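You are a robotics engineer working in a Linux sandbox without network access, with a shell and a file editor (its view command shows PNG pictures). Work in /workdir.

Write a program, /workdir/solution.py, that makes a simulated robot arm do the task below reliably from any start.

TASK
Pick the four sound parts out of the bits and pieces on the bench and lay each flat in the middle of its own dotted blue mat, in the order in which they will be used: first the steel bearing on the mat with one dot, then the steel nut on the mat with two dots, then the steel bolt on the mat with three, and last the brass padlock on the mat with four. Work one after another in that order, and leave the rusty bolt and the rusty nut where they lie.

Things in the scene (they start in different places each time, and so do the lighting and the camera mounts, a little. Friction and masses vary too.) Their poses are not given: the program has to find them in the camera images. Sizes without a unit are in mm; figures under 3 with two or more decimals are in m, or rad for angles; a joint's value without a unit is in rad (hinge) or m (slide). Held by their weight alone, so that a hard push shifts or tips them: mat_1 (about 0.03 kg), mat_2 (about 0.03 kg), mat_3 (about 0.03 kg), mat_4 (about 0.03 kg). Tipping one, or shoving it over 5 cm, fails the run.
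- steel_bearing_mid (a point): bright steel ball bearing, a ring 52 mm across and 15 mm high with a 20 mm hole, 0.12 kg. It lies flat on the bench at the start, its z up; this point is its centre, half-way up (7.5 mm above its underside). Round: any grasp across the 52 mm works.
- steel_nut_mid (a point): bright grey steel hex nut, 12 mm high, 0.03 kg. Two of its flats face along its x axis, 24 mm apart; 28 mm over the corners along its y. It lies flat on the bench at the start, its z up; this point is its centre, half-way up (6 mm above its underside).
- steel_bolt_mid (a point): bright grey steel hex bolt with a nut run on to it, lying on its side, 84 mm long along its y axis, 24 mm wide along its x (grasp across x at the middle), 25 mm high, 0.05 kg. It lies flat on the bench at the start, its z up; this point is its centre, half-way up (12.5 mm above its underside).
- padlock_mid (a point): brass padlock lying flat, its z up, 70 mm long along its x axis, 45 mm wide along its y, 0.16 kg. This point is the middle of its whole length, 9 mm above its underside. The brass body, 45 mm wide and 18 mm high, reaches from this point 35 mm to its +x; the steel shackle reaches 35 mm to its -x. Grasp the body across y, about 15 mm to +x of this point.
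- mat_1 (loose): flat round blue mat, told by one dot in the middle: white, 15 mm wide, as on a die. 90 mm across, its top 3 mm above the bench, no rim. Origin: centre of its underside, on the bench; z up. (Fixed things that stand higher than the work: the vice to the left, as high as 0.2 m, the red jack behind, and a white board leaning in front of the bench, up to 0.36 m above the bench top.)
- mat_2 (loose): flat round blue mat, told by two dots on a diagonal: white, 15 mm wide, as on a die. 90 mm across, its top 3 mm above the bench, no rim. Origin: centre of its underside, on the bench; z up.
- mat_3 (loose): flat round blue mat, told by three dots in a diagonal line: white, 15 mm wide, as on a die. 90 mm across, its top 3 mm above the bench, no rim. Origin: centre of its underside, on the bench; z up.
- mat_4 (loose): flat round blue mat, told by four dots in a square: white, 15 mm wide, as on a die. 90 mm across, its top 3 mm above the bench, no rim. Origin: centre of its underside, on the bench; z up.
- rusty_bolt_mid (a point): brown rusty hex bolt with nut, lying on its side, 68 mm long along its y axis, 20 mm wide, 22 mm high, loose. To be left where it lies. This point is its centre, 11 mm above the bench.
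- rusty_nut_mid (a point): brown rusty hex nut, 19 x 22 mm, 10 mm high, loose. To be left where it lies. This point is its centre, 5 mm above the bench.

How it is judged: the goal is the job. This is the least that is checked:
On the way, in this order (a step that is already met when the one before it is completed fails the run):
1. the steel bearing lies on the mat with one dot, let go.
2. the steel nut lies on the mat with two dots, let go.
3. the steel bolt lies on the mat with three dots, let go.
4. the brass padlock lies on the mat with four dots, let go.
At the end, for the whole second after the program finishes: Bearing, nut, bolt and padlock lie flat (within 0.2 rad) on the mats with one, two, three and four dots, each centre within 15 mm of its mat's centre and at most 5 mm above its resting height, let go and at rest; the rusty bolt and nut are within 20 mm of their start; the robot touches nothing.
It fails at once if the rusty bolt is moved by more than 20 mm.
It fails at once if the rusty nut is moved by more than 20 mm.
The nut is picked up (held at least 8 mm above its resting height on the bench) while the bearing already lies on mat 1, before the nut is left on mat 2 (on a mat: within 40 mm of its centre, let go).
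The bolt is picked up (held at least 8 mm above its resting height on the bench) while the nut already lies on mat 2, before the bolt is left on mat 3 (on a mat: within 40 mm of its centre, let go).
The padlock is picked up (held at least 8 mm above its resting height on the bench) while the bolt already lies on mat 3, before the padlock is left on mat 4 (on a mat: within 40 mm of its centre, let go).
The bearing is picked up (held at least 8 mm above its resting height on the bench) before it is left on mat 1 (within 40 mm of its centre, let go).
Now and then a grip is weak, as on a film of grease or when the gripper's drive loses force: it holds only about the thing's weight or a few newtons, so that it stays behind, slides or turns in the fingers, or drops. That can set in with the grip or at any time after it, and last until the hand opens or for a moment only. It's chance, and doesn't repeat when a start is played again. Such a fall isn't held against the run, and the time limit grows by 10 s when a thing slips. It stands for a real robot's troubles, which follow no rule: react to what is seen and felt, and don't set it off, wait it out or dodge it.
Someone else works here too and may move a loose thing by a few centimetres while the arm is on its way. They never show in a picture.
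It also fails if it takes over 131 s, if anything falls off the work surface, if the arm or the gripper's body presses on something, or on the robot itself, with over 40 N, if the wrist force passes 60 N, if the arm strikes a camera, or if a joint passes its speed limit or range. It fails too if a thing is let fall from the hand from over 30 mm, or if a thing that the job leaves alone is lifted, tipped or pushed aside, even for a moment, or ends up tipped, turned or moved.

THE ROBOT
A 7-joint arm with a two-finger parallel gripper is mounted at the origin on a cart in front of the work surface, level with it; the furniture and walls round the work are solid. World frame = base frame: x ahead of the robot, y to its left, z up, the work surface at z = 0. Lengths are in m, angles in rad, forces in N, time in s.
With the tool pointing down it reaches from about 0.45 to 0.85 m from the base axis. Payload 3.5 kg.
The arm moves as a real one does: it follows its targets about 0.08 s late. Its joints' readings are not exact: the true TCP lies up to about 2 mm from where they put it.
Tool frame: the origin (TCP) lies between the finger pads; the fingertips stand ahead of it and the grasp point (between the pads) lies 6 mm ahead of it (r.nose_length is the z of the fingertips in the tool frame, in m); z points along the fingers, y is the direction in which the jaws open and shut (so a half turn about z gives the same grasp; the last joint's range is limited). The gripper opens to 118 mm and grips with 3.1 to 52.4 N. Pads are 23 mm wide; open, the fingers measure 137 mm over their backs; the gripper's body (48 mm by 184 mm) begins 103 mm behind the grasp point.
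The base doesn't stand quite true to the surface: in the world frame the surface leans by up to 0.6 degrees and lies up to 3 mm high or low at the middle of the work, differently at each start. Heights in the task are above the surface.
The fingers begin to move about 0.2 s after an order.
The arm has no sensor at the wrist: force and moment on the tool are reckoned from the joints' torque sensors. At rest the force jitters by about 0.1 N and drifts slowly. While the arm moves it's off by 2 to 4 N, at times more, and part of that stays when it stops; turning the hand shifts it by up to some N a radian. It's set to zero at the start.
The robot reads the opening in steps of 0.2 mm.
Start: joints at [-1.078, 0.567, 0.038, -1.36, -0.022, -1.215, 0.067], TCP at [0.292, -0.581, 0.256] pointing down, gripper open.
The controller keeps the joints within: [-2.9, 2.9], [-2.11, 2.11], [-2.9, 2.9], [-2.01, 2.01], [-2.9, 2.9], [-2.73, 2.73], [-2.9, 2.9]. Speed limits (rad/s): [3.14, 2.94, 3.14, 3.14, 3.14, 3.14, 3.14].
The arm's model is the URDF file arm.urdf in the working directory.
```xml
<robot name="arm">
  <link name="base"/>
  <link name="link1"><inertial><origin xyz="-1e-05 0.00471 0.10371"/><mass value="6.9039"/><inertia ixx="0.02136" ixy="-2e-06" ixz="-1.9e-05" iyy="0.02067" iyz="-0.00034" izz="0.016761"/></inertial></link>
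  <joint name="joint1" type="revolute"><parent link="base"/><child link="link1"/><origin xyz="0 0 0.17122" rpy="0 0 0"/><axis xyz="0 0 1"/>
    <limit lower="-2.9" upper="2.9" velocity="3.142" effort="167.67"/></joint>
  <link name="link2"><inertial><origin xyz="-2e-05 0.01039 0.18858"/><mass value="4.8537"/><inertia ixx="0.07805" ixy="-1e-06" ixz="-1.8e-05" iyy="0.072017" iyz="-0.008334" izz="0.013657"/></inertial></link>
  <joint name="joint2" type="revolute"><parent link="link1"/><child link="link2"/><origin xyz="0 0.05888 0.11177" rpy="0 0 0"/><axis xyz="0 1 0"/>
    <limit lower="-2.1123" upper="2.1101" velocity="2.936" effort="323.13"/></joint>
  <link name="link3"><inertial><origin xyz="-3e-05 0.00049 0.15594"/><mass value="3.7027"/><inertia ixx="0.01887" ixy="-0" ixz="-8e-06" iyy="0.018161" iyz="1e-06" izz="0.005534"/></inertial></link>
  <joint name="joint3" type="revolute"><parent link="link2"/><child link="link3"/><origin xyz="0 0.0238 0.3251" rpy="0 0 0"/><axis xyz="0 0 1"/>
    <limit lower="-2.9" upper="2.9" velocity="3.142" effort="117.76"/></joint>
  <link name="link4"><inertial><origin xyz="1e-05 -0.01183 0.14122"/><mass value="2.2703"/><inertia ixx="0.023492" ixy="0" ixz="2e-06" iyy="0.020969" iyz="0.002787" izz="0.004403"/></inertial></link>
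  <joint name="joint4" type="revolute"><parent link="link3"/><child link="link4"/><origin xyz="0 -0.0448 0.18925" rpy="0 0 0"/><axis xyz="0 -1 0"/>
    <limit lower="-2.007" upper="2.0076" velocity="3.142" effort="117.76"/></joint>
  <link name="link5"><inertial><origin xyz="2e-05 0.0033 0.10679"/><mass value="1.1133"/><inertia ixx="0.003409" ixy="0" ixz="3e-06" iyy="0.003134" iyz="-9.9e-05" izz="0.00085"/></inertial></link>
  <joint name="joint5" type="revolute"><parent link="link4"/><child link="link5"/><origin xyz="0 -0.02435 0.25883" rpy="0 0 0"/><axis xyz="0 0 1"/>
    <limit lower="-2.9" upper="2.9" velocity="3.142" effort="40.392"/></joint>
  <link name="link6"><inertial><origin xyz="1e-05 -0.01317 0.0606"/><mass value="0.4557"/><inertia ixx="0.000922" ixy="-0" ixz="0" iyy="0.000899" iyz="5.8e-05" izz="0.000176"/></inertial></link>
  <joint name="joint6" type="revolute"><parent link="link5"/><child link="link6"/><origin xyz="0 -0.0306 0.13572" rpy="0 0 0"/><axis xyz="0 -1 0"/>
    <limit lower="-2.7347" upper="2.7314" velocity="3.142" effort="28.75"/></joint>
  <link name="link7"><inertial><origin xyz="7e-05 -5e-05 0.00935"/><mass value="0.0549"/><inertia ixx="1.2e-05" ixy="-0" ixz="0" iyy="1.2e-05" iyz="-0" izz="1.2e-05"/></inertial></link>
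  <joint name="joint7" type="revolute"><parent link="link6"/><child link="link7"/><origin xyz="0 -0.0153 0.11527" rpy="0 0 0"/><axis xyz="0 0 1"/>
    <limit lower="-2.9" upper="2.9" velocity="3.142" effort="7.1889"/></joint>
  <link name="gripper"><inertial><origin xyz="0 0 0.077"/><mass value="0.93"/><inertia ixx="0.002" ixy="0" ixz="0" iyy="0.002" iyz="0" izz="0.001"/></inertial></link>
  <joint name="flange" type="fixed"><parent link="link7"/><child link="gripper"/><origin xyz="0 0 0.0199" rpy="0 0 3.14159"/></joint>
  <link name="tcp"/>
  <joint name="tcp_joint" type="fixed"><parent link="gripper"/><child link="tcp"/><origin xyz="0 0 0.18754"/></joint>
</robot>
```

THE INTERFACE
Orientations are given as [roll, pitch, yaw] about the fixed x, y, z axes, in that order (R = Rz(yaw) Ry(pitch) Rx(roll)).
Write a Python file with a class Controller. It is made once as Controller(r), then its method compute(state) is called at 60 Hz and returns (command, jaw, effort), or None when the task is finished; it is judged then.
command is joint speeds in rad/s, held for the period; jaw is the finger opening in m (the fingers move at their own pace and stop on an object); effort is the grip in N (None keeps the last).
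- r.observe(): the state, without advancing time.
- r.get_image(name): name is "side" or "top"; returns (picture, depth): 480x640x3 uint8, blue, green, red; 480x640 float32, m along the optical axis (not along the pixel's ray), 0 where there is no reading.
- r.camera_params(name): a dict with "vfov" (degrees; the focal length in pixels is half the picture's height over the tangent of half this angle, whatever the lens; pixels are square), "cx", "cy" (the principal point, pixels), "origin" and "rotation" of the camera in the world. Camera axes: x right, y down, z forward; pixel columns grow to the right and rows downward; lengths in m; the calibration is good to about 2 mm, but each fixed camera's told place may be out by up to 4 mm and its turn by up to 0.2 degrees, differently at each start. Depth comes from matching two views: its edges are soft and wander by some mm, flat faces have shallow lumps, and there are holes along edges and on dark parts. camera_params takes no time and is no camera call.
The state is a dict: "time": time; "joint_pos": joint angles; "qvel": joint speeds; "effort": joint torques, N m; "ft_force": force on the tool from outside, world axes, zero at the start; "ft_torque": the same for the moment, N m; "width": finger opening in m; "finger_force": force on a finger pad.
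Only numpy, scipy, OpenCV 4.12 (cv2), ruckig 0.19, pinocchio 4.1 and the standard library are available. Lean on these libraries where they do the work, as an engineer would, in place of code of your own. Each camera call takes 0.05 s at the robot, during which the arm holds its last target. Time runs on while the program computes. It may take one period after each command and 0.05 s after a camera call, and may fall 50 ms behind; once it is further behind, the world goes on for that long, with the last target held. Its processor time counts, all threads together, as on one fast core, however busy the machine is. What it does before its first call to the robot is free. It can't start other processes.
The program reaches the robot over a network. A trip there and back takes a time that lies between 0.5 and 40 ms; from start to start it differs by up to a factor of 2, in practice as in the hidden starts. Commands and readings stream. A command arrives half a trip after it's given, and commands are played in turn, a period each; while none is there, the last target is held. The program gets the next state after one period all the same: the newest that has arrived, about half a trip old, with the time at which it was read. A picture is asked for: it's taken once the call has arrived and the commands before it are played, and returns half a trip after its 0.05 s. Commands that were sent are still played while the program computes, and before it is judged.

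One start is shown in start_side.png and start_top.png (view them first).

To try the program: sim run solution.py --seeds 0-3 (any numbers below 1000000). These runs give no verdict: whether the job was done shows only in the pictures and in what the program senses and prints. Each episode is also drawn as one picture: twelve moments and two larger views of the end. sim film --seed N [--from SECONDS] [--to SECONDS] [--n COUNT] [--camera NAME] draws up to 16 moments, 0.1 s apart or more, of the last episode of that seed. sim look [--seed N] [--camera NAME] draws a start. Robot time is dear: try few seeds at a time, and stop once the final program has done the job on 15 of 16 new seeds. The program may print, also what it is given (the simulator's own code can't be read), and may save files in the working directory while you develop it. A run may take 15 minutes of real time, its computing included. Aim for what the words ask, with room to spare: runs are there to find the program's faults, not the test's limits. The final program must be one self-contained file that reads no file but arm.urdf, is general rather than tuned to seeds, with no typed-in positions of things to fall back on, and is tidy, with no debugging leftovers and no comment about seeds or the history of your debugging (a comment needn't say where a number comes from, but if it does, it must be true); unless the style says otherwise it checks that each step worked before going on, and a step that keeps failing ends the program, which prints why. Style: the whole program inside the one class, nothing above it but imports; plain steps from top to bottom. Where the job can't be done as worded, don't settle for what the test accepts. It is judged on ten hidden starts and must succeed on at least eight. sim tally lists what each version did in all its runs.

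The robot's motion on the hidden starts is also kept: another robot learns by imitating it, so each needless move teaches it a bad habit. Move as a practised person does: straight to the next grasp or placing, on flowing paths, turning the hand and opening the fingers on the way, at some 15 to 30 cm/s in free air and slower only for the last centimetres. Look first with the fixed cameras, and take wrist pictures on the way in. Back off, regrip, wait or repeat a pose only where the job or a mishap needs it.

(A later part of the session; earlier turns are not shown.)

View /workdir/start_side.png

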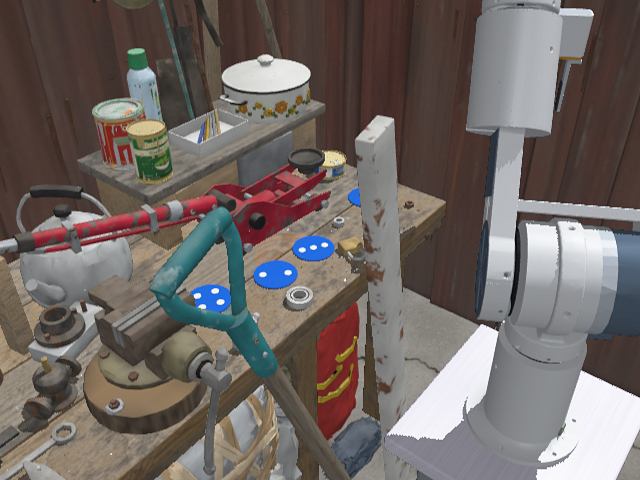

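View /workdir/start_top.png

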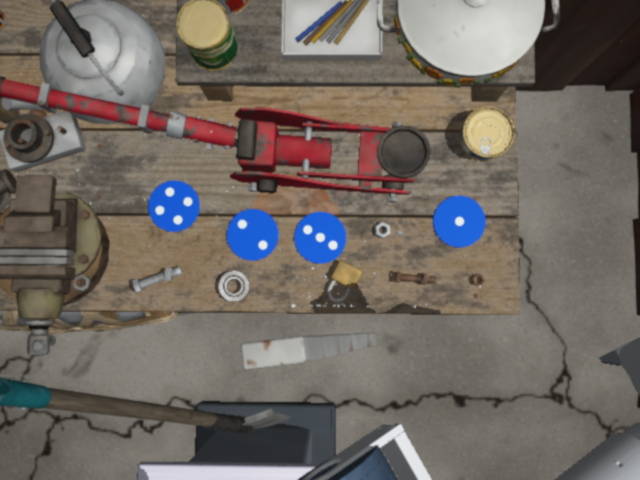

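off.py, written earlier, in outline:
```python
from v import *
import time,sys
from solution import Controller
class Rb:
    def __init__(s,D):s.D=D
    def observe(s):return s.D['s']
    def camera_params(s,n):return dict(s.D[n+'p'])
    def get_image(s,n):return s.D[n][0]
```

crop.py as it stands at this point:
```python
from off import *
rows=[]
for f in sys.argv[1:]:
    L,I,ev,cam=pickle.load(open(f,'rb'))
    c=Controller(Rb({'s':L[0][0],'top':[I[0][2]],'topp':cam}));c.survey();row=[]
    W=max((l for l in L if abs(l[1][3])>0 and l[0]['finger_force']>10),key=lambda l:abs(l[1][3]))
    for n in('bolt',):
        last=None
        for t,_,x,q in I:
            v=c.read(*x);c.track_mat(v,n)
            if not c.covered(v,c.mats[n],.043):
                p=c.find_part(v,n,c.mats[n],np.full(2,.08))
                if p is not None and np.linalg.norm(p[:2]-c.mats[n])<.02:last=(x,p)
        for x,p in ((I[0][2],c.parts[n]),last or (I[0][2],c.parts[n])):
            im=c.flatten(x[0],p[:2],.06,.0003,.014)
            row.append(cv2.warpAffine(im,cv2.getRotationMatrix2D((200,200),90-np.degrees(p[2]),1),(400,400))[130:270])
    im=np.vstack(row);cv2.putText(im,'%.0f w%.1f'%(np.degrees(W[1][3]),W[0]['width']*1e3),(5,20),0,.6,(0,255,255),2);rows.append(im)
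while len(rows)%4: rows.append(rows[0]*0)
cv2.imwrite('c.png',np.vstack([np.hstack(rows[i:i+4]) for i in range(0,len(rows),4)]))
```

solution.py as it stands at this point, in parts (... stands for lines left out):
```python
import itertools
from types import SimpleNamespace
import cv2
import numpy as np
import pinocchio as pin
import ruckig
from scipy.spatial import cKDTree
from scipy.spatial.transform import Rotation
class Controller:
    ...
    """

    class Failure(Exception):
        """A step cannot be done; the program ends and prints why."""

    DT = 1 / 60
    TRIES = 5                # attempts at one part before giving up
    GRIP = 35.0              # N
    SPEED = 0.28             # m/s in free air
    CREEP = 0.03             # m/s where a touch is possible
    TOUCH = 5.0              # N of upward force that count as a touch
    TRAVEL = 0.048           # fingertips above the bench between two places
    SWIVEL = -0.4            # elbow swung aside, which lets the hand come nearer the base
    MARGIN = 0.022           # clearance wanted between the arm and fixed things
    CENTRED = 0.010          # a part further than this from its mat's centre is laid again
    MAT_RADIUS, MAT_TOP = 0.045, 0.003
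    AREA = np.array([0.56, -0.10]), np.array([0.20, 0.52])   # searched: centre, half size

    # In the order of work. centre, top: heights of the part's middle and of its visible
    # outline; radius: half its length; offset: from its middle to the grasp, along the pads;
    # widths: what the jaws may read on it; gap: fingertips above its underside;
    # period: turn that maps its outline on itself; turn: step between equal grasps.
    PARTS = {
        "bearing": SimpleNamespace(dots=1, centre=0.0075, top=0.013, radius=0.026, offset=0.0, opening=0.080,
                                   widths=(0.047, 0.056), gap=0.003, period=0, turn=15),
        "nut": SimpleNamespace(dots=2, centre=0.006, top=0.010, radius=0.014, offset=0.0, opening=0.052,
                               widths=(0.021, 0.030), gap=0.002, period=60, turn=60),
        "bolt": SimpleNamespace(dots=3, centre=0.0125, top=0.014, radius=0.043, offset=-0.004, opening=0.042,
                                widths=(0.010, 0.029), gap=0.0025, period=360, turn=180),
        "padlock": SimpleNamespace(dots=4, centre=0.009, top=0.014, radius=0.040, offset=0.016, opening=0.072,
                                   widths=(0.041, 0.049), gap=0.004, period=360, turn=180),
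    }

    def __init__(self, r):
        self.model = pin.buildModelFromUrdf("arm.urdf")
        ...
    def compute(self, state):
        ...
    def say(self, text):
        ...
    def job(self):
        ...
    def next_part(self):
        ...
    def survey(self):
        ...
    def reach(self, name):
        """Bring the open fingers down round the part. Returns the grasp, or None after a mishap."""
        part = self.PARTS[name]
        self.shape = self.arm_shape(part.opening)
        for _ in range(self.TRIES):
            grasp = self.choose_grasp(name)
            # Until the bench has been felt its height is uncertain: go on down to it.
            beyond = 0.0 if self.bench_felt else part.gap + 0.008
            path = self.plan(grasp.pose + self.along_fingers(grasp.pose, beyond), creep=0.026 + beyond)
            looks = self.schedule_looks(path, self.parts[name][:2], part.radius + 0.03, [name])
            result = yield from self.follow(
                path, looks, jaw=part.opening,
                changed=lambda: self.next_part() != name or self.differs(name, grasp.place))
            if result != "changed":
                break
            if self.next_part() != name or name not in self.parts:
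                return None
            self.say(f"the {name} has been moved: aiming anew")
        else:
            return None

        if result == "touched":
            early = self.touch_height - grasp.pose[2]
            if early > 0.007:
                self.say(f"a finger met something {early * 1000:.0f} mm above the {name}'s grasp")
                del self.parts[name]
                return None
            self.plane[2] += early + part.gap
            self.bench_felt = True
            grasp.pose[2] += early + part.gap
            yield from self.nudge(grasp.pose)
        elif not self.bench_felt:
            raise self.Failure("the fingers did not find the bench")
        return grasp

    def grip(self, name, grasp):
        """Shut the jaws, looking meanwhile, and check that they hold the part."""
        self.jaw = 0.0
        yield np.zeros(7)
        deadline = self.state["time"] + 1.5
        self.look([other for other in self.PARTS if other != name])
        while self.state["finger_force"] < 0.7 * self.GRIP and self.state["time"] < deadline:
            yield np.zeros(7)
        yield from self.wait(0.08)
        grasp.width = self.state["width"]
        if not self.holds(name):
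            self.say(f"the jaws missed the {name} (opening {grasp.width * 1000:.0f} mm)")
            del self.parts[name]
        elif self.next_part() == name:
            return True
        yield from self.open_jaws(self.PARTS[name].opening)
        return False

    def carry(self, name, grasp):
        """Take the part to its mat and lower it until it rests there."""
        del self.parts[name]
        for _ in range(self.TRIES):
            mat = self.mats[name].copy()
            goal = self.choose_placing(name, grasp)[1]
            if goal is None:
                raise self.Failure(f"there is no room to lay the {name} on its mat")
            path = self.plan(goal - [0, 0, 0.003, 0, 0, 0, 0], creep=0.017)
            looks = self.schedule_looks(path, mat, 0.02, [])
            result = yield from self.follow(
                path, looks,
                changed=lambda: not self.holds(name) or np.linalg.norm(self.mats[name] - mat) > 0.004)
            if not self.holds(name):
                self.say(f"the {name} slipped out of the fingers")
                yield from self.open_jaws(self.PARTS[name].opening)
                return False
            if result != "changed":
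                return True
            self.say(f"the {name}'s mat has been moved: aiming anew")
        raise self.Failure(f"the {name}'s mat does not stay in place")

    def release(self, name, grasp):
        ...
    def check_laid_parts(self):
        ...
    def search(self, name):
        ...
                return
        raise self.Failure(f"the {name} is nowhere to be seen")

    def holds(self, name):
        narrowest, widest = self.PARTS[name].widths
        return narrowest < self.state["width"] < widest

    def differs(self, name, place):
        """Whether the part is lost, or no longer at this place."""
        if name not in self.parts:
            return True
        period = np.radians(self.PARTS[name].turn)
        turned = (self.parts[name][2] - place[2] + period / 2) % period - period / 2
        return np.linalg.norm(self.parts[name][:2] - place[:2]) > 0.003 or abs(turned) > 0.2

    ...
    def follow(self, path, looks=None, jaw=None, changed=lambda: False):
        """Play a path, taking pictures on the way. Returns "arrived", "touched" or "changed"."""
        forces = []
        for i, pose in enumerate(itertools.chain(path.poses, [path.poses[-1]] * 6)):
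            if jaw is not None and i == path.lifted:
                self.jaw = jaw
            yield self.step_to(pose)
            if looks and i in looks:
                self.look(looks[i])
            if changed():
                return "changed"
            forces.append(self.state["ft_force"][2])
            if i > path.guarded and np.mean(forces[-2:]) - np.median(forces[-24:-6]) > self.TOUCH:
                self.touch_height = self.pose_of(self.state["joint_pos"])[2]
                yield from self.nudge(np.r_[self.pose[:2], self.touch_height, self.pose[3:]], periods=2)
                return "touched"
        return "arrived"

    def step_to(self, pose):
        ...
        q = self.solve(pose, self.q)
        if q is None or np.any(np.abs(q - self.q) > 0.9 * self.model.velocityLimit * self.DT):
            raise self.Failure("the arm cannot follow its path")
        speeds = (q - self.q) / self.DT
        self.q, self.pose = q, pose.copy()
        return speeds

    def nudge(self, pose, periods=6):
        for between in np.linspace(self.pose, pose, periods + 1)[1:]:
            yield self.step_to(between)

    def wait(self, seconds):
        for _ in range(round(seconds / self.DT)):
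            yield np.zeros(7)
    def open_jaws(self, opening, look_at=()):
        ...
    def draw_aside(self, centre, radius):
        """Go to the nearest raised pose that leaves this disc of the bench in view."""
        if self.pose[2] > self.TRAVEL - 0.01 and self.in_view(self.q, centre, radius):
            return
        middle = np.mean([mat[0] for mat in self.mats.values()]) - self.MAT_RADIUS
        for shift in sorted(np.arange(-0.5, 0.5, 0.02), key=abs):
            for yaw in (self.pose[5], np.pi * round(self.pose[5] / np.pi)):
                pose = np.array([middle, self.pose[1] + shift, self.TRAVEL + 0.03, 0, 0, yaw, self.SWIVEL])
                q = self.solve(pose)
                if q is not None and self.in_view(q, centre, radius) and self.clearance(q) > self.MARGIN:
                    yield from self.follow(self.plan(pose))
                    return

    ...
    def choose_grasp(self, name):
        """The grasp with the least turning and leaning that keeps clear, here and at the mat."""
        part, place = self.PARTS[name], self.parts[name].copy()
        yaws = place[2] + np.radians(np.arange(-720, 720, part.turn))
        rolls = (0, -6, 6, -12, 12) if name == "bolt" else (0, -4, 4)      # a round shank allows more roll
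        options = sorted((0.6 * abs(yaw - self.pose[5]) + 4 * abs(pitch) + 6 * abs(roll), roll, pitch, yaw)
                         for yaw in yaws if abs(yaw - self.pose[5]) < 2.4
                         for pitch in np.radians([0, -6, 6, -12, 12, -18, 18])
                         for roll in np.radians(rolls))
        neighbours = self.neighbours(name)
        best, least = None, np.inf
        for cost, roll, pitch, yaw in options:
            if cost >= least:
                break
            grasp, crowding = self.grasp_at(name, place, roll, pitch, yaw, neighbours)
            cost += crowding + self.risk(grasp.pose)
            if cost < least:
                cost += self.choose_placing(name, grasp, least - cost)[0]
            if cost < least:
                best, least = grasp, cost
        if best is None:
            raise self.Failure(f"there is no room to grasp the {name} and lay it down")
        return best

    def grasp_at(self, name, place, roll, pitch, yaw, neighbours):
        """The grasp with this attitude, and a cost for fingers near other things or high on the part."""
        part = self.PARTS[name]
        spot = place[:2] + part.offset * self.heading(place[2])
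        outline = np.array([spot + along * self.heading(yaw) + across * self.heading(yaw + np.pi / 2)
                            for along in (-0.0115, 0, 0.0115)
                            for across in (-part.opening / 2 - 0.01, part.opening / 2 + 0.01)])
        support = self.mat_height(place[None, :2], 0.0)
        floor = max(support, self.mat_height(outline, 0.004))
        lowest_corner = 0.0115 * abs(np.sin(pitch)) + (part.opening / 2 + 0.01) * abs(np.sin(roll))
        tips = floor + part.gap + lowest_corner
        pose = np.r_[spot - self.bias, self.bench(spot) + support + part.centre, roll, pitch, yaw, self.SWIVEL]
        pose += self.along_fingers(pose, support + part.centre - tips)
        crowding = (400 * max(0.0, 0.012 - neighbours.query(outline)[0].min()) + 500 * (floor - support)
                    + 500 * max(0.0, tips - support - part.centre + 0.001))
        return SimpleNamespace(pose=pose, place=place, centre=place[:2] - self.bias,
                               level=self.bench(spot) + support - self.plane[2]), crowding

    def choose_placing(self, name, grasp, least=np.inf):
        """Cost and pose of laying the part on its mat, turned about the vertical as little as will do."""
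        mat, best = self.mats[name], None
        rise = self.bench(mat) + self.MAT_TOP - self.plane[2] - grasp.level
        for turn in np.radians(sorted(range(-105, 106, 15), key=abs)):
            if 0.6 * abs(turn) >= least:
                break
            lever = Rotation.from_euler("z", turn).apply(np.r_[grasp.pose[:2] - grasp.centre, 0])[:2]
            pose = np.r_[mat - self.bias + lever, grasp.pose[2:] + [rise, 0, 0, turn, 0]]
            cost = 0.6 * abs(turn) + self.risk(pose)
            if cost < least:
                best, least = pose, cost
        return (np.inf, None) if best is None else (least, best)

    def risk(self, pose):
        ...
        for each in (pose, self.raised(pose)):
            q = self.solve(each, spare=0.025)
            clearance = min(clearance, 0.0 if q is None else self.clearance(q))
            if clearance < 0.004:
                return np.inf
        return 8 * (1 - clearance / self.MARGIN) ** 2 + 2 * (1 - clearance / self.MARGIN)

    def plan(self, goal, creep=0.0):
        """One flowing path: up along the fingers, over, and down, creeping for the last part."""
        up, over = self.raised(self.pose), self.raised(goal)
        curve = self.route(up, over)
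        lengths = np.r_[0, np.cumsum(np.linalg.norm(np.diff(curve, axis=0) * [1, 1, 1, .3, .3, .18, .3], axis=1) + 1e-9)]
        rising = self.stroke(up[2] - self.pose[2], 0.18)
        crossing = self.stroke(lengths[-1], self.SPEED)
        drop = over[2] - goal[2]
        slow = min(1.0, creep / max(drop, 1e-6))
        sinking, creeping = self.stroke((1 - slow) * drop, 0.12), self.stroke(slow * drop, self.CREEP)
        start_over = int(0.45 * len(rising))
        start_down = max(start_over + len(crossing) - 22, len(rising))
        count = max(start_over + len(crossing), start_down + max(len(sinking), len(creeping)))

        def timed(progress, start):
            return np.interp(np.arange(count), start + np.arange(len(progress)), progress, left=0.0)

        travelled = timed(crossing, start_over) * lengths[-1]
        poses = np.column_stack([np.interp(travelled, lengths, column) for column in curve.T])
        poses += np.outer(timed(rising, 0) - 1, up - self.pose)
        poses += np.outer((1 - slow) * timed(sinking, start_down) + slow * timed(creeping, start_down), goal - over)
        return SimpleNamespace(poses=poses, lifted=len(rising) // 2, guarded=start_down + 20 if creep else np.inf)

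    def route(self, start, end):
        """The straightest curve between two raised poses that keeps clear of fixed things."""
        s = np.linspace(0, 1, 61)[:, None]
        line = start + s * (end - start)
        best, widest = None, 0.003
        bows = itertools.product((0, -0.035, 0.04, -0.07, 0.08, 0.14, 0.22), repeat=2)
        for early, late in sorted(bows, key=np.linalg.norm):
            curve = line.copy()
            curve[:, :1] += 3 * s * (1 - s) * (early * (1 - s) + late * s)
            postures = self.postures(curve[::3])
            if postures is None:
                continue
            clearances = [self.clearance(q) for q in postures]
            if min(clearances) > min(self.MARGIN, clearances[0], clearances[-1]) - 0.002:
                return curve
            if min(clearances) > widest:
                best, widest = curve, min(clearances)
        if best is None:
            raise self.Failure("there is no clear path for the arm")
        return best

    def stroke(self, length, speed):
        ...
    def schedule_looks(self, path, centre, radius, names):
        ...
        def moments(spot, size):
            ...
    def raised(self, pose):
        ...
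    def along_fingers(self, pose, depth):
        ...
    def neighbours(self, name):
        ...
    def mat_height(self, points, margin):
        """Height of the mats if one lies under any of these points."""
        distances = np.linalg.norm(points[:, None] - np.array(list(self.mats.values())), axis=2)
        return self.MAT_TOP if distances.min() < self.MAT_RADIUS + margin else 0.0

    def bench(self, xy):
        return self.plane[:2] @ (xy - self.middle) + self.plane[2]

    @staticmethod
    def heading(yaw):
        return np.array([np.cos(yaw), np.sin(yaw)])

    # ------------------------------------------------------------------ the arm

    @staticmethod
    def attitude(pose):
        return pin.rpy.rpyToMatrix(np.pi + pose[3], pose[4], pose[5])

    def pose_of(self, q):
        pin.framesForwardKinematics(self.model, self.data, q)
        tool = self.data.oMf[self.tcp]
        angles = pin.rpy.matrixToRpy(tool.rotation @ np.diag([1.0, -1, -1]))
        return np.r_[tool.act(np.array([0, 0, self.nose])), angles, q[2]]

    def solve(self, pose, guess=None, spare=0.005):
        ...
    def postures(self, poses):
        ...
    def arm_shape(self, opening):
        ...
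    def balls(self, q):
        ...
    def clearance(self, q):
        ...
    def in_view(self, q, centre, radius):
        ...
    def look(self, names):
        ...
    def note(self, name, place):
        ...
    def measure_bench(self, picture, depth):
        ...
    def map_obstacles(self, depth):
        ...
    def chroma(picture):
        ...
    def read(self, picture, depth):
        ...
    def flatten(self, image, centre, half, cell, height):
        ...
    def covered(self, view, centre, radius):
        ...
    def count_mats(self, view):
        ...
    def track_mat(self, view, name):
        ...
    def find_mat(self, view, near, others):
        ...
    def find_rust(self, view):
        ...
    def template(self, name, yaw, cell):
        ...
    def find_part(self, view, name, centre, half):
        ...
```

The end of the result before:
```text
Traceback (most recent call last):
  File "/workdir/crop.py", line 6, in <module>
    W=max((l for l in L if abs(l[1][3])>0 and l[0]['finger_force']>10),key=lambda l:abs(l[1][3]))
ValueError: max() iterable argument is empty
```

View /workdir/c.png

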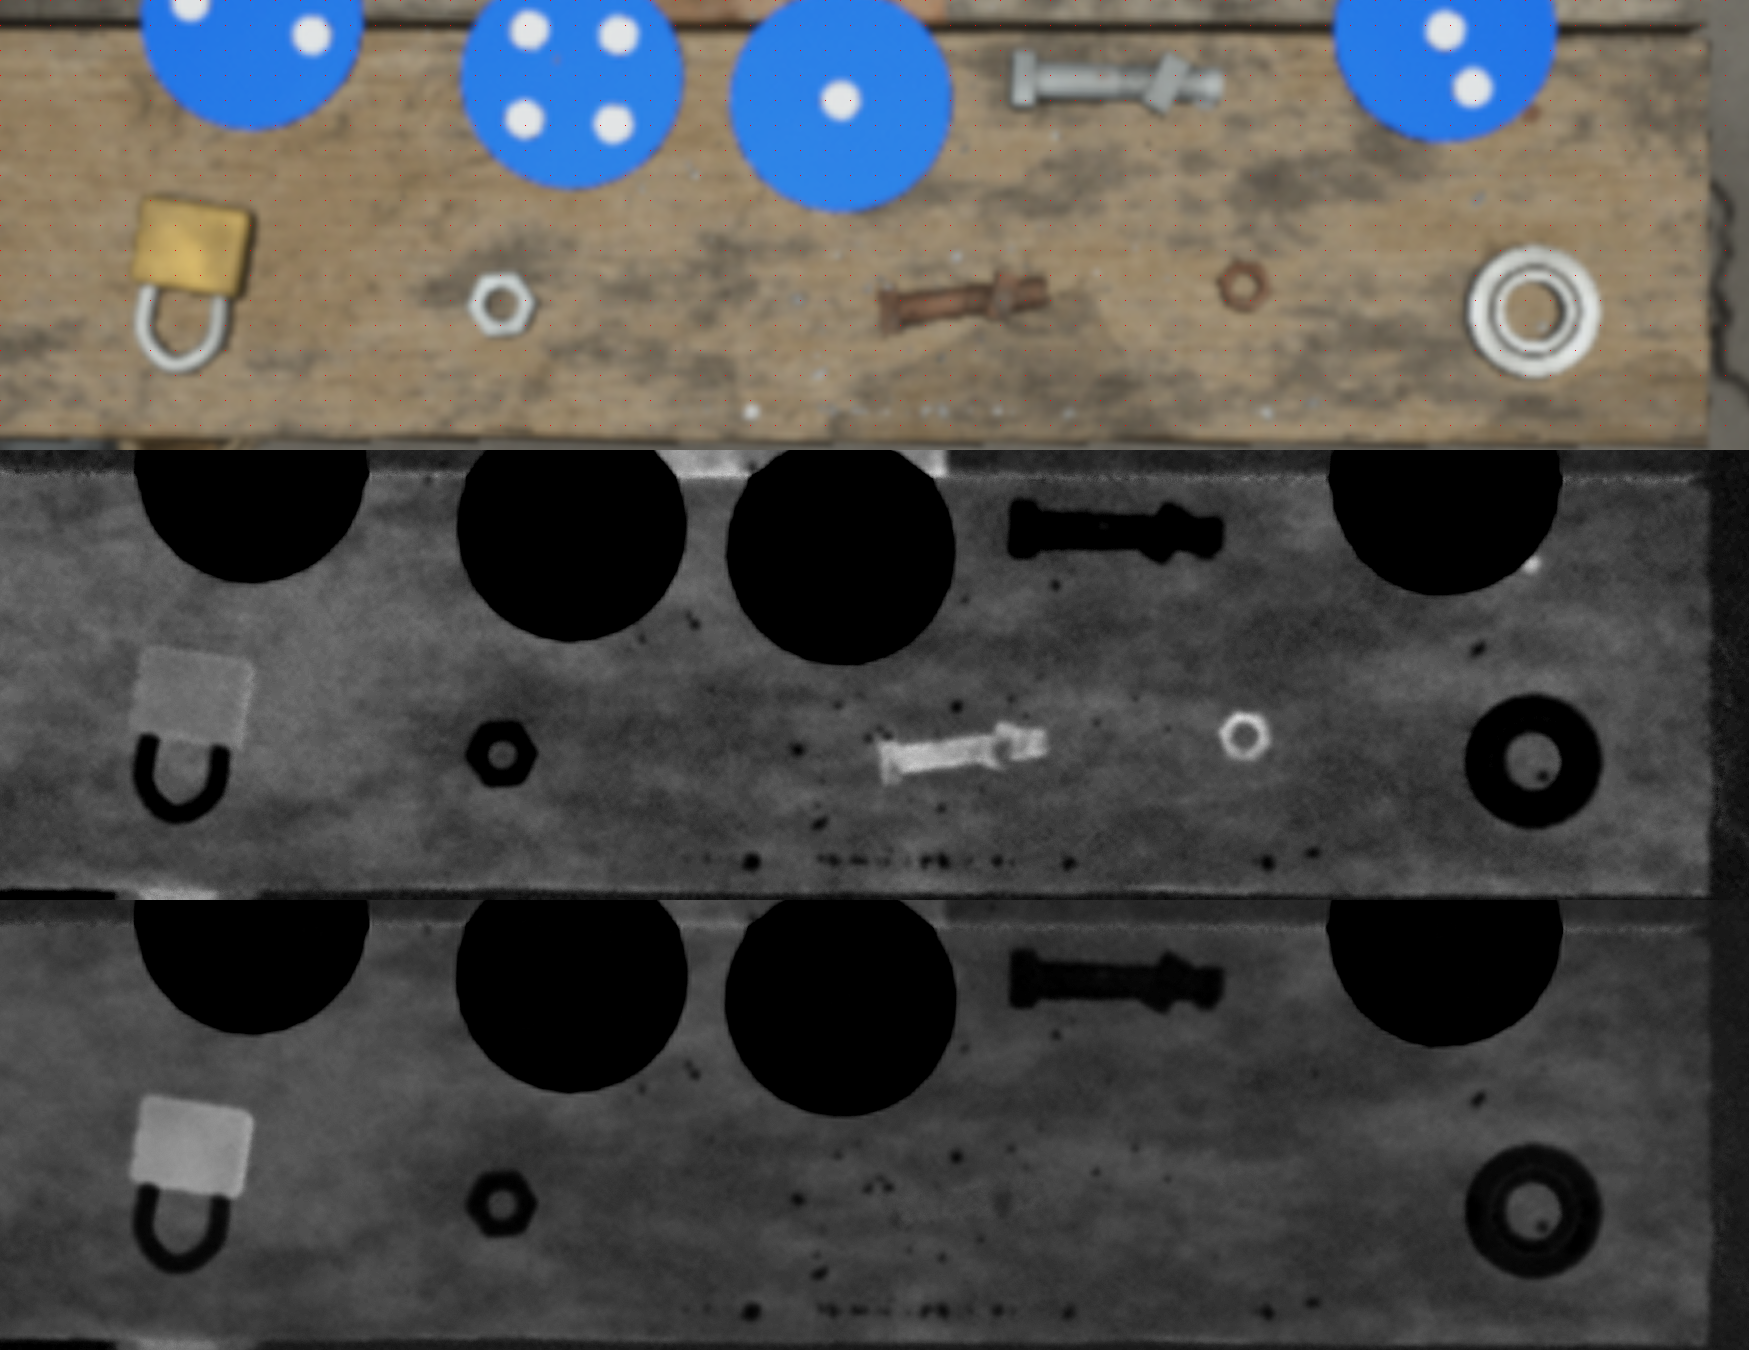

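```bash
cd /workdir; sed -i "s/abs(l\[1\]\[3\])>0 and l\[0\]\['finger_force'\]>10/l[0]['width']<.03 and l[0]['finger_force']>10/; s/key=lambda l:abs(l\[1\]\[3\])/key=lambda l:l[0]['time']/" crop.py; python3 crop.py L/129673535.pk L/36907254.pk
python3 - <<'E'
s=open('solution.py').read()
def rep(a,b):
    global s
    assert s.count(a)==1,a
    s=s.replace(a,b)
rep('''    GRIP = 35.0              # N
''','''    GRIP = 30.0              # N
    WEAK = 5.0               # N on the pads, below which a grip will not hold
''')
rep('''    CREEP = 0.03             # m/s where a touch is possible
    TOUCH = 5.0              # N''','''    CREEP = 0.022            # m/s where a touch is possible
    FEEL = 0.010             # m/s where a touch is expected
    TOUCH = 4.5              # N''')
rep('''    SWIVEL = -0.4            # elbow swung aside, which lets the hand come nearer the base
''','')
rep("opening=0.042","opening=0.046")
rep("0, 0, yaw, self.SWIVEL])","0, 0, yaw, self.swivel(self.pose[1] + shift)])")
rep("roll, pitch, yaw, self.SWIVEL]","roll, pitch, yaw, self.swivel(spot[1])]")
rep("grasp.pose[2:] + [rise, 0, 0, turn, 0]]","grasp.pose[2:6] + [rise, 0, 0, turn], self.swivel(mat[1])]")
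rep('''    def pose_of(self, q):''','''    @staticmethod
    def swivel(y):
        """The elbow swings aside to let the hand come near the base, and back to clear the camera's view."""
        return np.interp(y, [-0.4, 0.0], [0.0, -0.4])

    def pose_of(self, q):''')
rep('''            beyond = 0.0 if self.bench_felt else part.gap + 0.008
            path = self.plan(grasp.pose + self.along_fingers(grasp.pose, beyond), creep=0.026 + beyond)
''','''            beyond = 0.0 if self.bench_felt else part.gap + 0.009
            path = self.plan(grasp.pose + self.along_fingers(grasp.pose, beyond),
                             creep=2 * part.centre + beyond, feel=0.001 if self.bench_felt else 0.014)
''')
rep('''        grasp.width = self.state["width"]
''','''        grasp.width = self.state["width"]
        grasp.pose[2] = self.measured_height()
''')
rep('''            path = self.plan(goal - [0, 0, 0.003, 0, 0, 0, 0], creep=0.017)
''','''            path = self.plan(goal, creep=0.010, feel=0.002)
''')
rep('''                changed=lambda: not self.holds(name) or np.linalg.norm(self.mats[name] - mat) > 0.004)
            if not self.holds(name):
                self.say(f"the {name} slipped out of the fingers")
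''','''                changed=lambda: (not self.holds(name) or self.fails_at_once(grasp)
                                 or np.linalg.norm(self.mats[name] - mat) > 0.004))
            if self.fails_at_once(grasp):
                self.say(f"the grip on the {name} gave way at once: gripping again")
                self.parts[name] = grasp.place
                yield from self.follow(self.plan(self.lowered(name, grasp), creep=0.010, feel=0.002))
                yield from self.open_jaws(self.PARTS[name].opening)
                return False
            if not self.holds(name):
                self.say(f"the {name} slipped out of the fingers")
''')
rep('''                yield from self.follow(self.plan(self.lowered(name, grasp), creep=0.010, feel=0.002))
''','')
rep('''    def differs(self''','''    def fails_at_once(self, grasp):
        """Whether the pads have gone slack with the part still at the spot where it lay."""
        return (self.state["finger_force"] < self.WEAK and self.measured_height() < grasp.pose[2] + 0.008
                and np.linalg.norm(self.pose[:2] - grasp.pose[:2]) < 0.01)

    def differs(self''')
rep('''self.touch_height = self.pose_of(self.state["joint_pos"])[2]
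                yield from self.nudge(np.r_[self.pose[:2], self.touch_height, self.pose[3:]], periods=2)''','''self.touch_height = self.measured_height()
                yield self.step_to(np.r_[self.pose[:2], self.touch_height + 0.001, self.pose[3:]])''')
rep('''    def nudge(self, pose, periods=6):
        for between in np.linspace(self.pose, pose, periods + 1)[1:]:''','''    def measured_height(self):
        return self.pose_of(self.state["joint_pos"])[2]

    def nudge(self, pose):
        for between in np.linspace(self.pose, pose, 5)[1:]:''')
a=s.index("    def plan(self");b=s.index("    def route(self")
s=s[:a]+'''    def plan(self, goal, creep=0.0, feel=0.0):
        """One flowing path: up along the fingers, over, and down, slowly for the last `creep` and `feel`."""
        up, over = self.raised(self.pose), self.raised(goal)
        if np.abs(up - over).max() < 0.003:          # already over the goal
            up, over = self.pose, goal + self.along_fingers(goal, goal[2] - self.pose[2])
        curve = self.route(up, over)
        strides = np.linalg.norm(np.diff(curve, axis=0) * [1, 1, 1, 0.3, 0.3, 0.15, 0.2], axis=1)
        lengths = np.r_[0, np.cumsum(strides + 1e-9)]
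        rising = self.stroke(up[2] - self.pose[2], 0.18)
        crossing = self.stroke(lengths[-1], self.SPEED)
        sinking = self.descent(over[2] - goal[2], creep, feel)
        start_over = int(0.45 * len(rising))
        start_down = max(start_over + len(crossing) - 20, len(rising))
        count = max(start_over + len(crossing), start_down + len(sinking))

        def timed(progress, start):
            return np.interp(np.arange(count), start + np.arange(len(progress)), progress, left=0.0)

        travelled = timed(crossing, start_over) * lengths[-1]
        poses = np.column_stack([np.interp(travelled, lengths, column) for column in curve.T])
        poses += np.outer(timed(rising, 0) - 1, up - self.pose) + np.outer(timed(sinking, start_down), goal - over)
        return SimpleNamespace(poses=poses, lifted=len(rising) // 2, guarded=start_down + 8 if creep else np.inf)

    def descent(self, drop, creep, feel):
        """Progress from 0 to 1, period by period, of a descent that slows down in two steps."""
        if drop < 1e-4:
            return np.ones(1)
        depths = np.maximum(0.0, drop - np.array([drop, creep, feel, 0.0]))
        times = np.r_[0, np.cumsum(np.diff(depths) / [0.11, self.CREEP, self.FEEL])]
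        progress = np.interp(np.arange(0, times[-1] + self.DT, self.DT), times, depths) / drop
        smoothing = np.hanning(18)
        return np.cumsum(np.convolve(np.diff(progress), smoothing / smoothing.sum()))

'''+s[b:]
open('solution.py','w').write(s)
E
python3 off.py v | sed 's/np.int64//g' | grep -v survey | awk '{print}' | cut -c1-130 | head -48
```

View /workdir/c.png

```text
    bearing  [ 0.544 -0.245  0.001] [  0.   0. -45.] 3.5s cl 34 v 0.5 [(76)] | turn 0 2.2s cl 20 v 0.5 cpu 0.01 0.02
    nut      [0.466 0.004 0.002] [ 0.  0. -8.] 2.8s cl 20 v 0.8 [] | turn 15 3.2s cl 38 v 0.7 cpu 0.01 0.02
    bolt     [ 0.468 -0.183  0.008] [12.  0. 66.] 3.0s cl 29 v 1.1 [] | turn -60 2.9s cl 21 v 1.0 cpu 0.05 0.06
    padlock  [0.475 0.126 0.009] [4. 0. 9.] 2.5s cl 15 v 0.7 [] | turn -30 2.4s cl 15 v 0.5 cpu 0.02 0.03
    bearing  [ 0.471 -0.304  0.002] [  0.   0. -30.] 3.2s cl 1000 v 0.5 [(64)] | turn 0 2.8s cl 39 v 0.7 cpu 0.01 0.02
    nut      [ 0.474 -0.195  0.001] [  0.   0. -10.] 2.8s cl 45 v 0.8 [(36)] | turn 0 3.0s cl 41 v 0.6 cpu 0.00 0.02
    bolt     [ 0.551 -0.24   0.009] [-12.   0.  56.] 3.5s cl 23 v 1.3 [(76)] | turn 0 2.2s cl 30 v 0.6 cpu 0.01 0.04
    padlock  [ 0.465 -0.43   0.002] [  0.   0. -23.] 3.0s cl 70 v 1.6 [] | turn 15 2.9s cl 24 v 0.6 cpu 0.00 0.01
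    bearing  [0.452 0.118 0.002] [  0.   0. -45.] 4.6s cl 30 v 0.7 [(116)] | turn 0 2.4s cl 33 v 0.6 cpu 0.01 0.07
    nut      [ 0.458 -0.307  0.001] [  0.   0. -30.] 3.2s cl 27 v 0.7 [(56)] | turn 15 2.5s cl 23 v 0.7 cpu 0.01 0.02
    bolt     [ 0.55  -0.252  0.009] [ 12.   0. -89.] 2.9s cl 23 v 1.2 [] | turn 0 3.0s cl 23 v 0.7 cpu 0.02 0.03
    padlock  [ 0.477 -0.184  0.003] [   0.    0. -149.] 3.3s cl 28 v 0.8 [(80)] | turn 0 2.6s cl 36 v 0.7 cpu 0.00 0.01
    bearing  [0.454 0.004 0.005] [  0.   6. -30.] 4.2s cl 20 v 0.6 [(104)] | turn 0 2.4s cl 22 v 0.6 cpu 0.02 0.09
    nut      [ 0.459 -0.181  0.003] [ 0.  0. -2.] 2.6s cl 22 v 1.1 [(32)] | turn 0 2.6s cl 36 v 0.6 cpu 0.00 0.01
    bolt     [ 0.459 -0.413  0.003] [  0.   0. -87.] 3.0s cl 36 v 1.5 [] | turn 30 3.3s cl 31 v 0.7 cpu 0.01 0.02
    padlock  [ 0.559 -0.249  0.004] [ 0.  0. -4.] 3.1s cl 24 v 1.1 [(44)] | turn 0 3.0s cl 25 v 0.6 cpu 0.00 0.02
    bearing  [ 0.451 -0.002  0.005] [  0.   6. -30.] 4.2s cl 22 v 0.6 [(100)] | turn 0 2.1s cl 22 v 0.5 cpu 0.01 0.10
    nut      [ 0.463 -0.184  0.001] [  0.   0. -12.] 2.8s cl 41 v 0.8 [(36)] | turn 0 2.1s cl 29 v 0.4 cpu 0.00 0.02
    bolt     [ 0.538 -0.238  0.008] [-12.   0.  71.] 3.0s cl 29 v 2.2 [] | turn 0 3.0s cl 25 v 0.7 cpu 0.05 0.06
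    padlock  [ 0.474 -0.298  0.002] [ 0.  0. 23.] 3.7s cl 21 v 0.7 [(100)] | turn 0 2.3s cl 46 v 0.8 cpu 0.00 0.02
    bearing  [ 0.455 -0.412  0.004] [  0.   0. -75.] 2.9s cl 1000 v 0.5 [(56)] | turn 0 2.8s cl 25 v 0.7 cpu 0.01 0.01
    nut      [ 0.459 -0.     0.004] [ -4.   0. -27.] 2.8s cl 25 v 0.9 [] | turn 0 2.3s cl 27 v 0.6 cpu 0.01 0.02
    bolt     [ 0.548 -0.242  0.01 ] [ 12.   0. -92.] 3.5s cl 24 v 0.6 [(80)] | turn 0 2.2s cl 25 v 0.6 cpu 0.01 0.03
    padlock  [0.481 0.123 0.007] [ 4.  0. -9.] 4.0s cl 24 v 0.7 [(88)] | turn 0 2.4s cl 26 v 0.6 cpu 0.01 0.02
    bearing  [0.461 0.122 0.003] [  0.   0. -75.] 4.7s cl 22 v 0.7 [(116)] | turn 0 2.7s cl 22 v 0.7 cpu 0.01 0.08
    nut      [ 0.455 -0.311  0.002] [  0.   0. -90.] 2.9s cl 22 v 0.6 [(48)] | turn 0 2.3s cl 42 v 0.8 cpu 0.00 0.01
    bolt     [ 0.455 -0.181  0.004] [  0.   6. -66.] 3.0s cl 28 v 0.6 [] | turn 15 2.4s cl 22 v 0.6 cpu 0.01 0.02
    padlock  [0.485 0.006 0.007] [ 0.  0. 20.] 2.8s cl 22 v 1.6 [] | turn 0 2.3s cl 27 v 0.6 cpu 0.02 0.03
    bearing  [ 0.454 -0.424 -0.002] [  0.   0. -90.] 2.9s cl 1000 v 0.7 [(56)] | turn 0 2.2s cl 30 v 0.4 cpu 0.01 0.02
    nut      [0.463 0.13  0.003] [  0.   0. -96.] 4.0s cl 30 v 0.7 [(80)] | turn 45 2.4s cl 22 v 1.4 cpu 0.02 0.03
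    bolt     [0.459 0.008 0.003] [   0.   -6. -105.] 2.9s cl 22 v 1.3 [(28)] | turn 0 2.4s cl 31 v 0.7 cpu 0.00 0.01
    padlock  [ 0.568 -0.247  0.002] [   0.    0. -177.] 2.9s cl 28 v 1.3 [(28)] | turn 0 2.5s cl 28 v 0.6 cpu 0.00 0.02
    bearing  [0.448 0.003 0.006] [ -4.   0. -60.] 4.2s cl 20 v 0.6 [(96)] | turn -15 3.2s cl 20 v 0.7 cpu 0.02 0.12
    nut      [0.447 0.123 0.001] [  0.   0. -41.] 4.0s cl 19 v 0.7 [(80)] | turn 0 2.3s cl 19 v 0.7 cpu 0.01 0.02
    bolt     [ 0.46  -0.42   0.003] [  0.   0. -89.] 4.2s cl 21 v 0.6 [(116)] | turn 30 3.2s cl 24 v 0.7 cpu 0.01 0.02
    padlock  [ 0.562 -0.241  0.006] [ 0. -6. 19.] 3.2s cl 20 v 1.7 [(44)] | turn 0 2.1s cl 23 v 0.5 cpu 0.01 0.02
    bearing  [ 0.467 -0.185  0.003] [0. 0. 0.] 3.6s cl 52 v 0.6 [(80)] | turn 0 2.4s cl 48 v 0.7 cpu 0.02 0.03
    nut      [ 0.452 -0.413  0.   ] [  0.   0. -29.] 3.6s cl 48 v 0.7 [(76)] | turn 0 2.8s cl 25 v 0.7 cpu 0.00 0.01
    bolt     [ 0.546 -0.236  0.009] [  12.    0. -101.] 2.9s cl 25 v 1.4 [] | turn 0 2.2s cl 29 v 0.6 cpu 0.01 0.02
    padlock  [0.483 0.131 0.005] [   0.    0. -150.] 4.0s cl 19 v 0.9 [(72)] | turn -15 2.2s cl 19 v 0.6 cpu 0.01 0.02
    bearing  [0.456 0.13  0.003] [  0.   0. -75.] 4.7s cl 16 v 0.6 [(120)] | turn -15 3.6s cl 24 v 0.7 cpu 0.01 0.08
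    nut      [ 0.466 -0.002  0.002] [  0.   0. -15.] 3.7s cl 29 v 0.7 [(64)] | turn 0 2.4s cl 31 v 0.6 cpu 0.01 0.02
    bolt     [ 0.458 -0.301  0.003] [ 0.  0. 73.] 3.2s cl 31 v 1.6 [] | turn -45 3.4s cl 21 v 0.8 cpu 0.02 0.03
    padlock  [ 0.474 -0.196  0.004] [ 0.  0. -6.] 3.3s cl 30 v 0.6 [(68)] | turn 0 2.4s cl 39 v 0.6 cpu 0.00 0.01
    bearing  [ 0.458 -0.414  0.005] [  0.   0. -90.] 2.9s cl 1000 v 0.7 [(56)] | turn 0 2.2s cl 36 v 0.5 cpu 0.01 0.02
    nut      [0.472 0.123 0.002] [  0.   0. -61.] 4.0s cl 30 v 0.7 [(80)] | turn 15 2.4s cl 29 v 0.8 cpu 0.01 0.02
    bolt     [ 0.463 -0.181  0.012] [ -12.   -6. -120.] 3.0s cl 22 v 1.5 [(32)] | turn 0 2.0s cl 22 v 0.5 cpu 0.03 0.05
    padlock  [0.485 0.011 0.007] [   0.    0. -161.] 2.8s cl 22 v 1.1 [] | turn 0 2.3s cl 22 v 0.6 cpu 0.02 0.03
```

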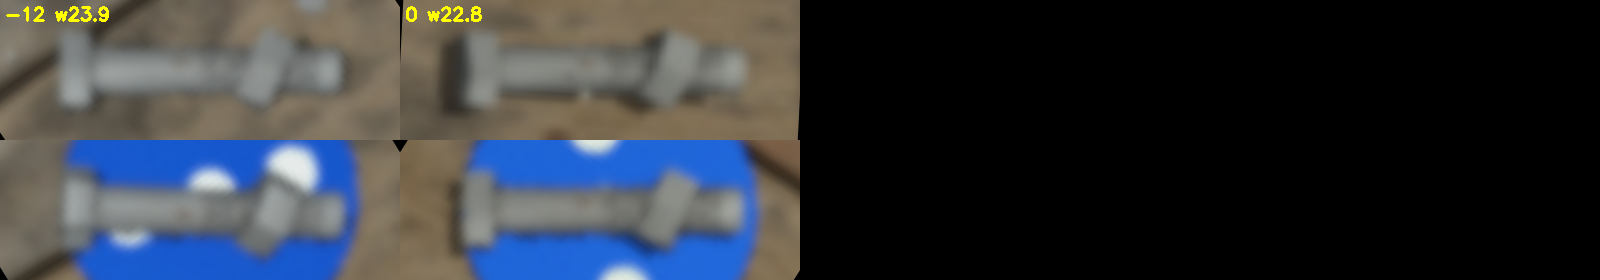

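```bash
cd /workdir; python3 - <<'E'
from off import *
rows=[]
for f in ('L/129673535.pk','L/36907254.pk'):
  L,I,ev,cam=pickle.load(open(f,'rb'))
  print([(round(l[0]['time'],2),round(l[0]['width']*1e3,1),round(l[0]['finger_force'])) for l in L if l[0]['width']<.03 and l[0]['time']>(14 if '129' in f else 19)][:24])
E
sim film --seed 0 --from 0 --to 25 --n 2 --camera top; python3 -c "
import cv2,glob,os
f=max(glob.glob('pics/*'),key=os.path.getmtime);print(f,cv2.imread(f).shape, cv2.imread('pics/film_29_0.png').shape)"
```

```text
[(15.22, 27.7, 0), (15.24, 24.4, 19), (15.26, 23.9, 34), (15.28, 23.9, 34), (15.29, 23.9, 34), (15.31, 23.9, 34), (15.32, 23.9, 34), (15.34, 23.9, 34), (15.36, 23.9, 34), (15.38, 23.9, 34), (15.39, 23.9, 34), (15.41, 23.9, 34), (15.43, 23.9, 34), (15.44, 23.9, 34), (15.46, 23.9, 34), (15.47, 23.9, 34), (15.49, 23.9, 34), (15.51, 23.9, 34), (15.53, 23.9, 34), (15.54, 23.9, 34), (15.56, 23.9, 34), (15.57, 23.9, 34), (15.59, 23.9, 34), (15.61, 23.9, 34)]
[(19.81, 27.7, 0), (19.82, 24.2, 0), (19.84, 22.8, 35), (19.86, 22.8, 35), (19.88, 22.8, 35), (19.89, 22.8, 35), (19.91, 22.8, 35), (19.93, 22.8, 35), (19.94, 22.8, 35), (19.96, 22.8, 35), (19.98, 22.8, 35), (19.99, 22.8, 35), (20.01, 22.8, 35), (20.02, 22.8, 35), (20.04, 22.8, 35), (20.06, 22.8, 35), (20.07, 22.8, 35), (20.09, 22.8, 35), (20.11, 22.8, 35), (20.12, 22.8, 35), (20.14, 22.8, 35), (20.16, 22.8, 35), (20.18, 22.8, 35), (20.19, 22.8, 35)]
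picture: /workdir/pics/part_0_0.png
pics/part_0_0.png (450, 1200, 3) (1125, 1200, 3)
```

```bash
cd /workdir; python3 -c "
import cv2,numpy as np
a=cv2.imread('pics/part_0_0.png');cv2.imwrite('c.png',np.vstack([cv2.resize(a[175:265,x+300:x+500],None,fx=8,fy=8,interpolation=cv2.INTER_CUBIC) for x in (0,600)]))"
```

View /workdir/c.png

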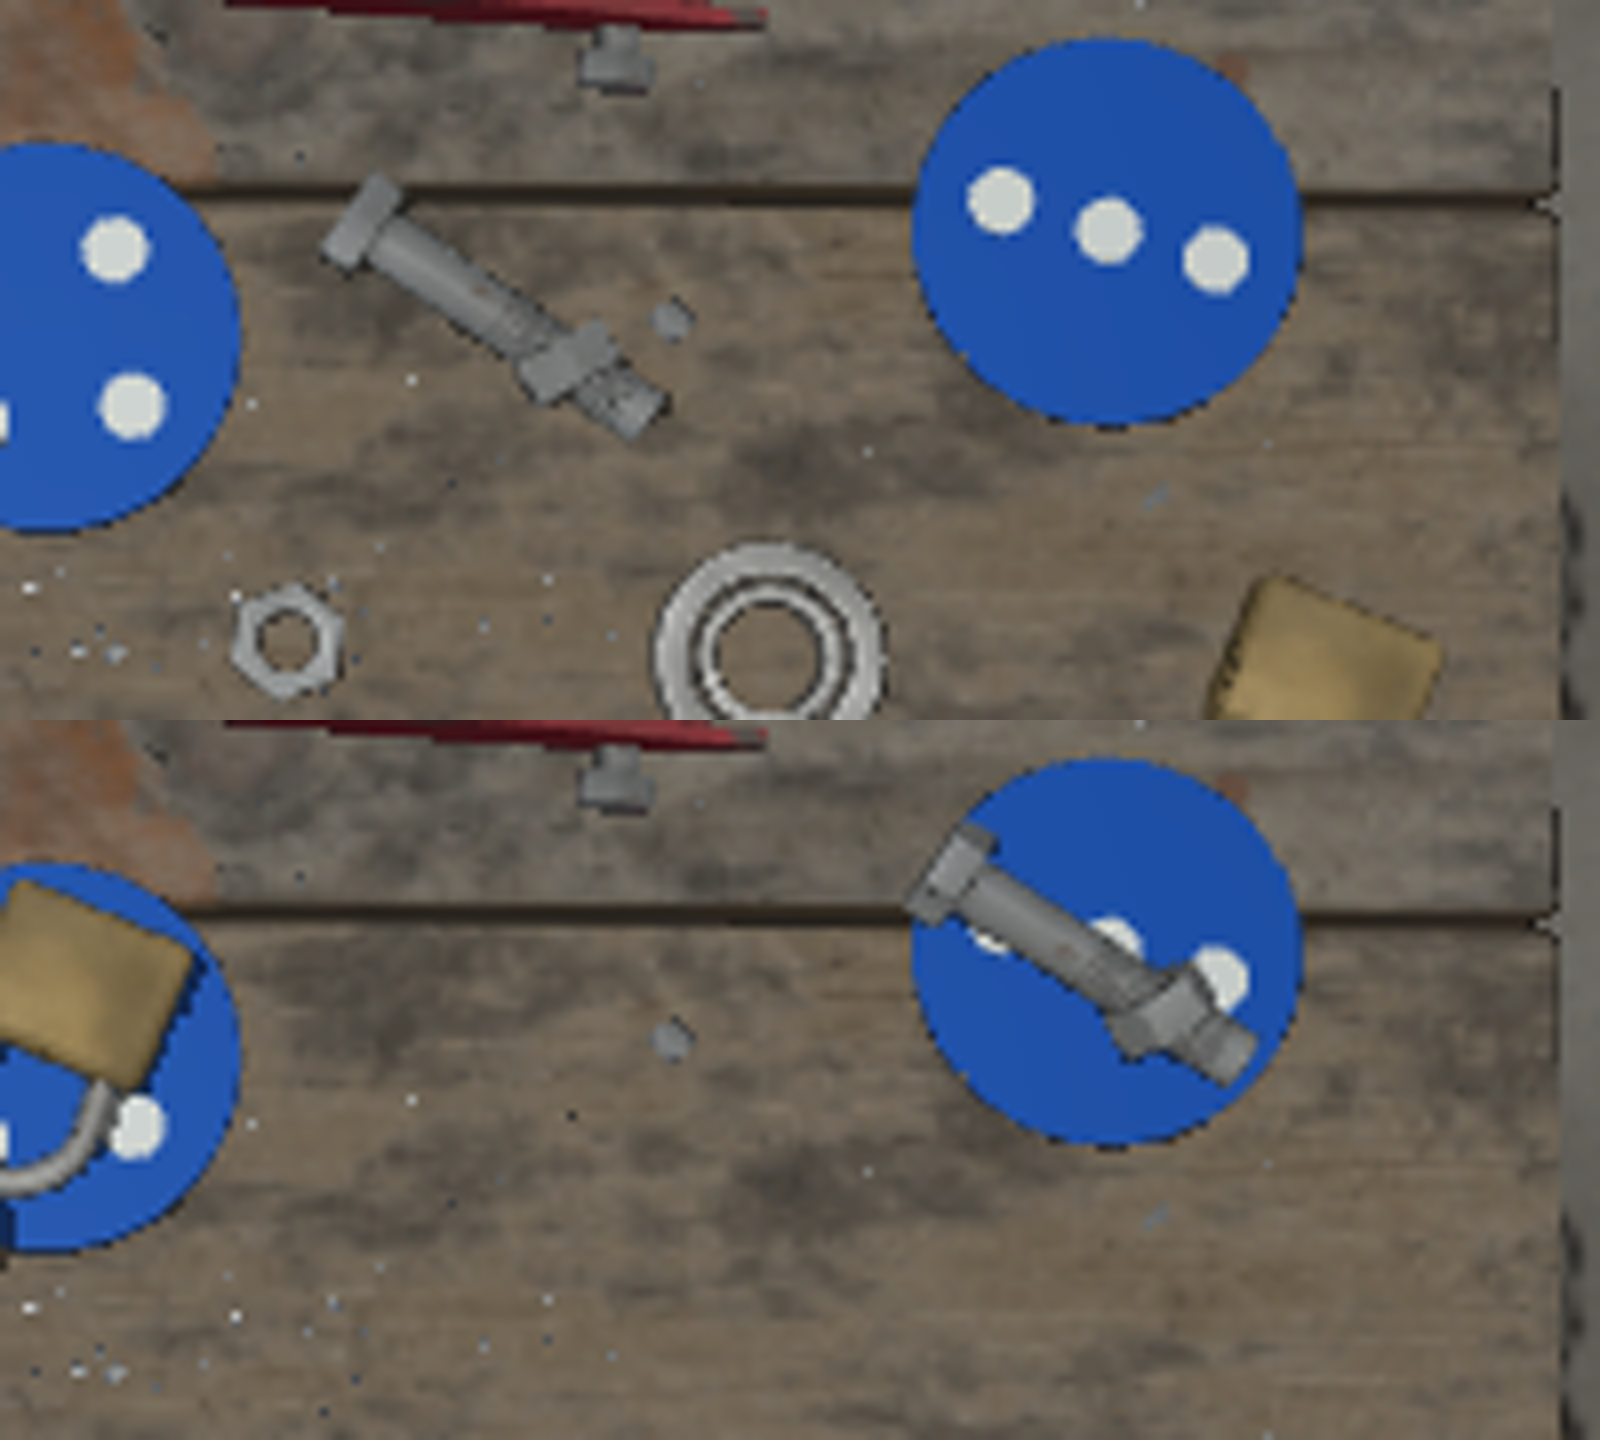

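```bash
cd /workdir; python3 - <<'E'
s=open('solution.py').read()
def rep(a,b):
    global s
    assert s.count(a)==1,a
    s=s.replace(a,b)
a=s.index("        rolls = (0, -6");b=s.index("        neighbours = self.neighbours(name)")
s=s[:a]+'''        # Pitch keeps the pads flat on the part; roll would tip it, so little is allowed.
        options = sorted((0.6 * abs(yaw - self.pose[5]) + 3 * abs(pitch) + part.roll_cost * abs(roll), roll, pitch, yaw)
                         for yaw in yaws if abs(yaw - self.pose[5]) < 2.4
                         for pitch in np.radians(range(-30, 31, 6))
                         for roll in np.radians([0, -4, 4]))
'''.replace("part.roll_cost","20")+s[b:]
rep("widths=(0.010, 0.029), gap=0.0025","widths=(0.012, 0.029), gap=0.004")
open('solution.py','w').write(s)
E
python3 off.py v | sed 's/np.int64//g' >o.txt; grep bolt o.txt| cut -c1-130; grep -v -e bolt -e survey o.txt | grep -v '\[ *0\. *0\. ' | cut -c1-130
```

```text
    bolt     [ 0.468 -0.184  0.008] [ 4. 18. 66.] 3.1s cl 18 v 0.6 [] | turn 60 2.9s cl 18 v 0.6 cpu 0.10 0.11
    bolt     [ 0.552 -0.238  0.009] [  0. -30.  56.] 3.6s cl 23 v 2.2 [(68)] | turn 0 2.2s cl 26 v 0.6 cpu 0.02 0.04
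    padlock  [0.475 0.126 0.009] [4. 0. 9.] 3.2s cl 15 v 1.2 [] | turn -30 2.4s cl 15 v 0.5 cpu 0.03 0.04
Traceback (most recent call last):
  File "/workdir/off.py", line 35, in <module>
    a=run(pa);go=c.choose_placing(n,g)[1];b=run(c.plan(go,.017))
  File "/workdir/off.py", line 33, in run
    for p in pa.poses: v=max(v,abs(c.step_to(p)).max());cl=min(cl,c.clearance(c.q))
                                   ~~~~~~~~~^^^
  File "/workdir/solution.py", line 286, in step_to
    raise self.Failure("the arm cannot follow its path")
solution.Controller.Failure: the arm cannot follow its path
```

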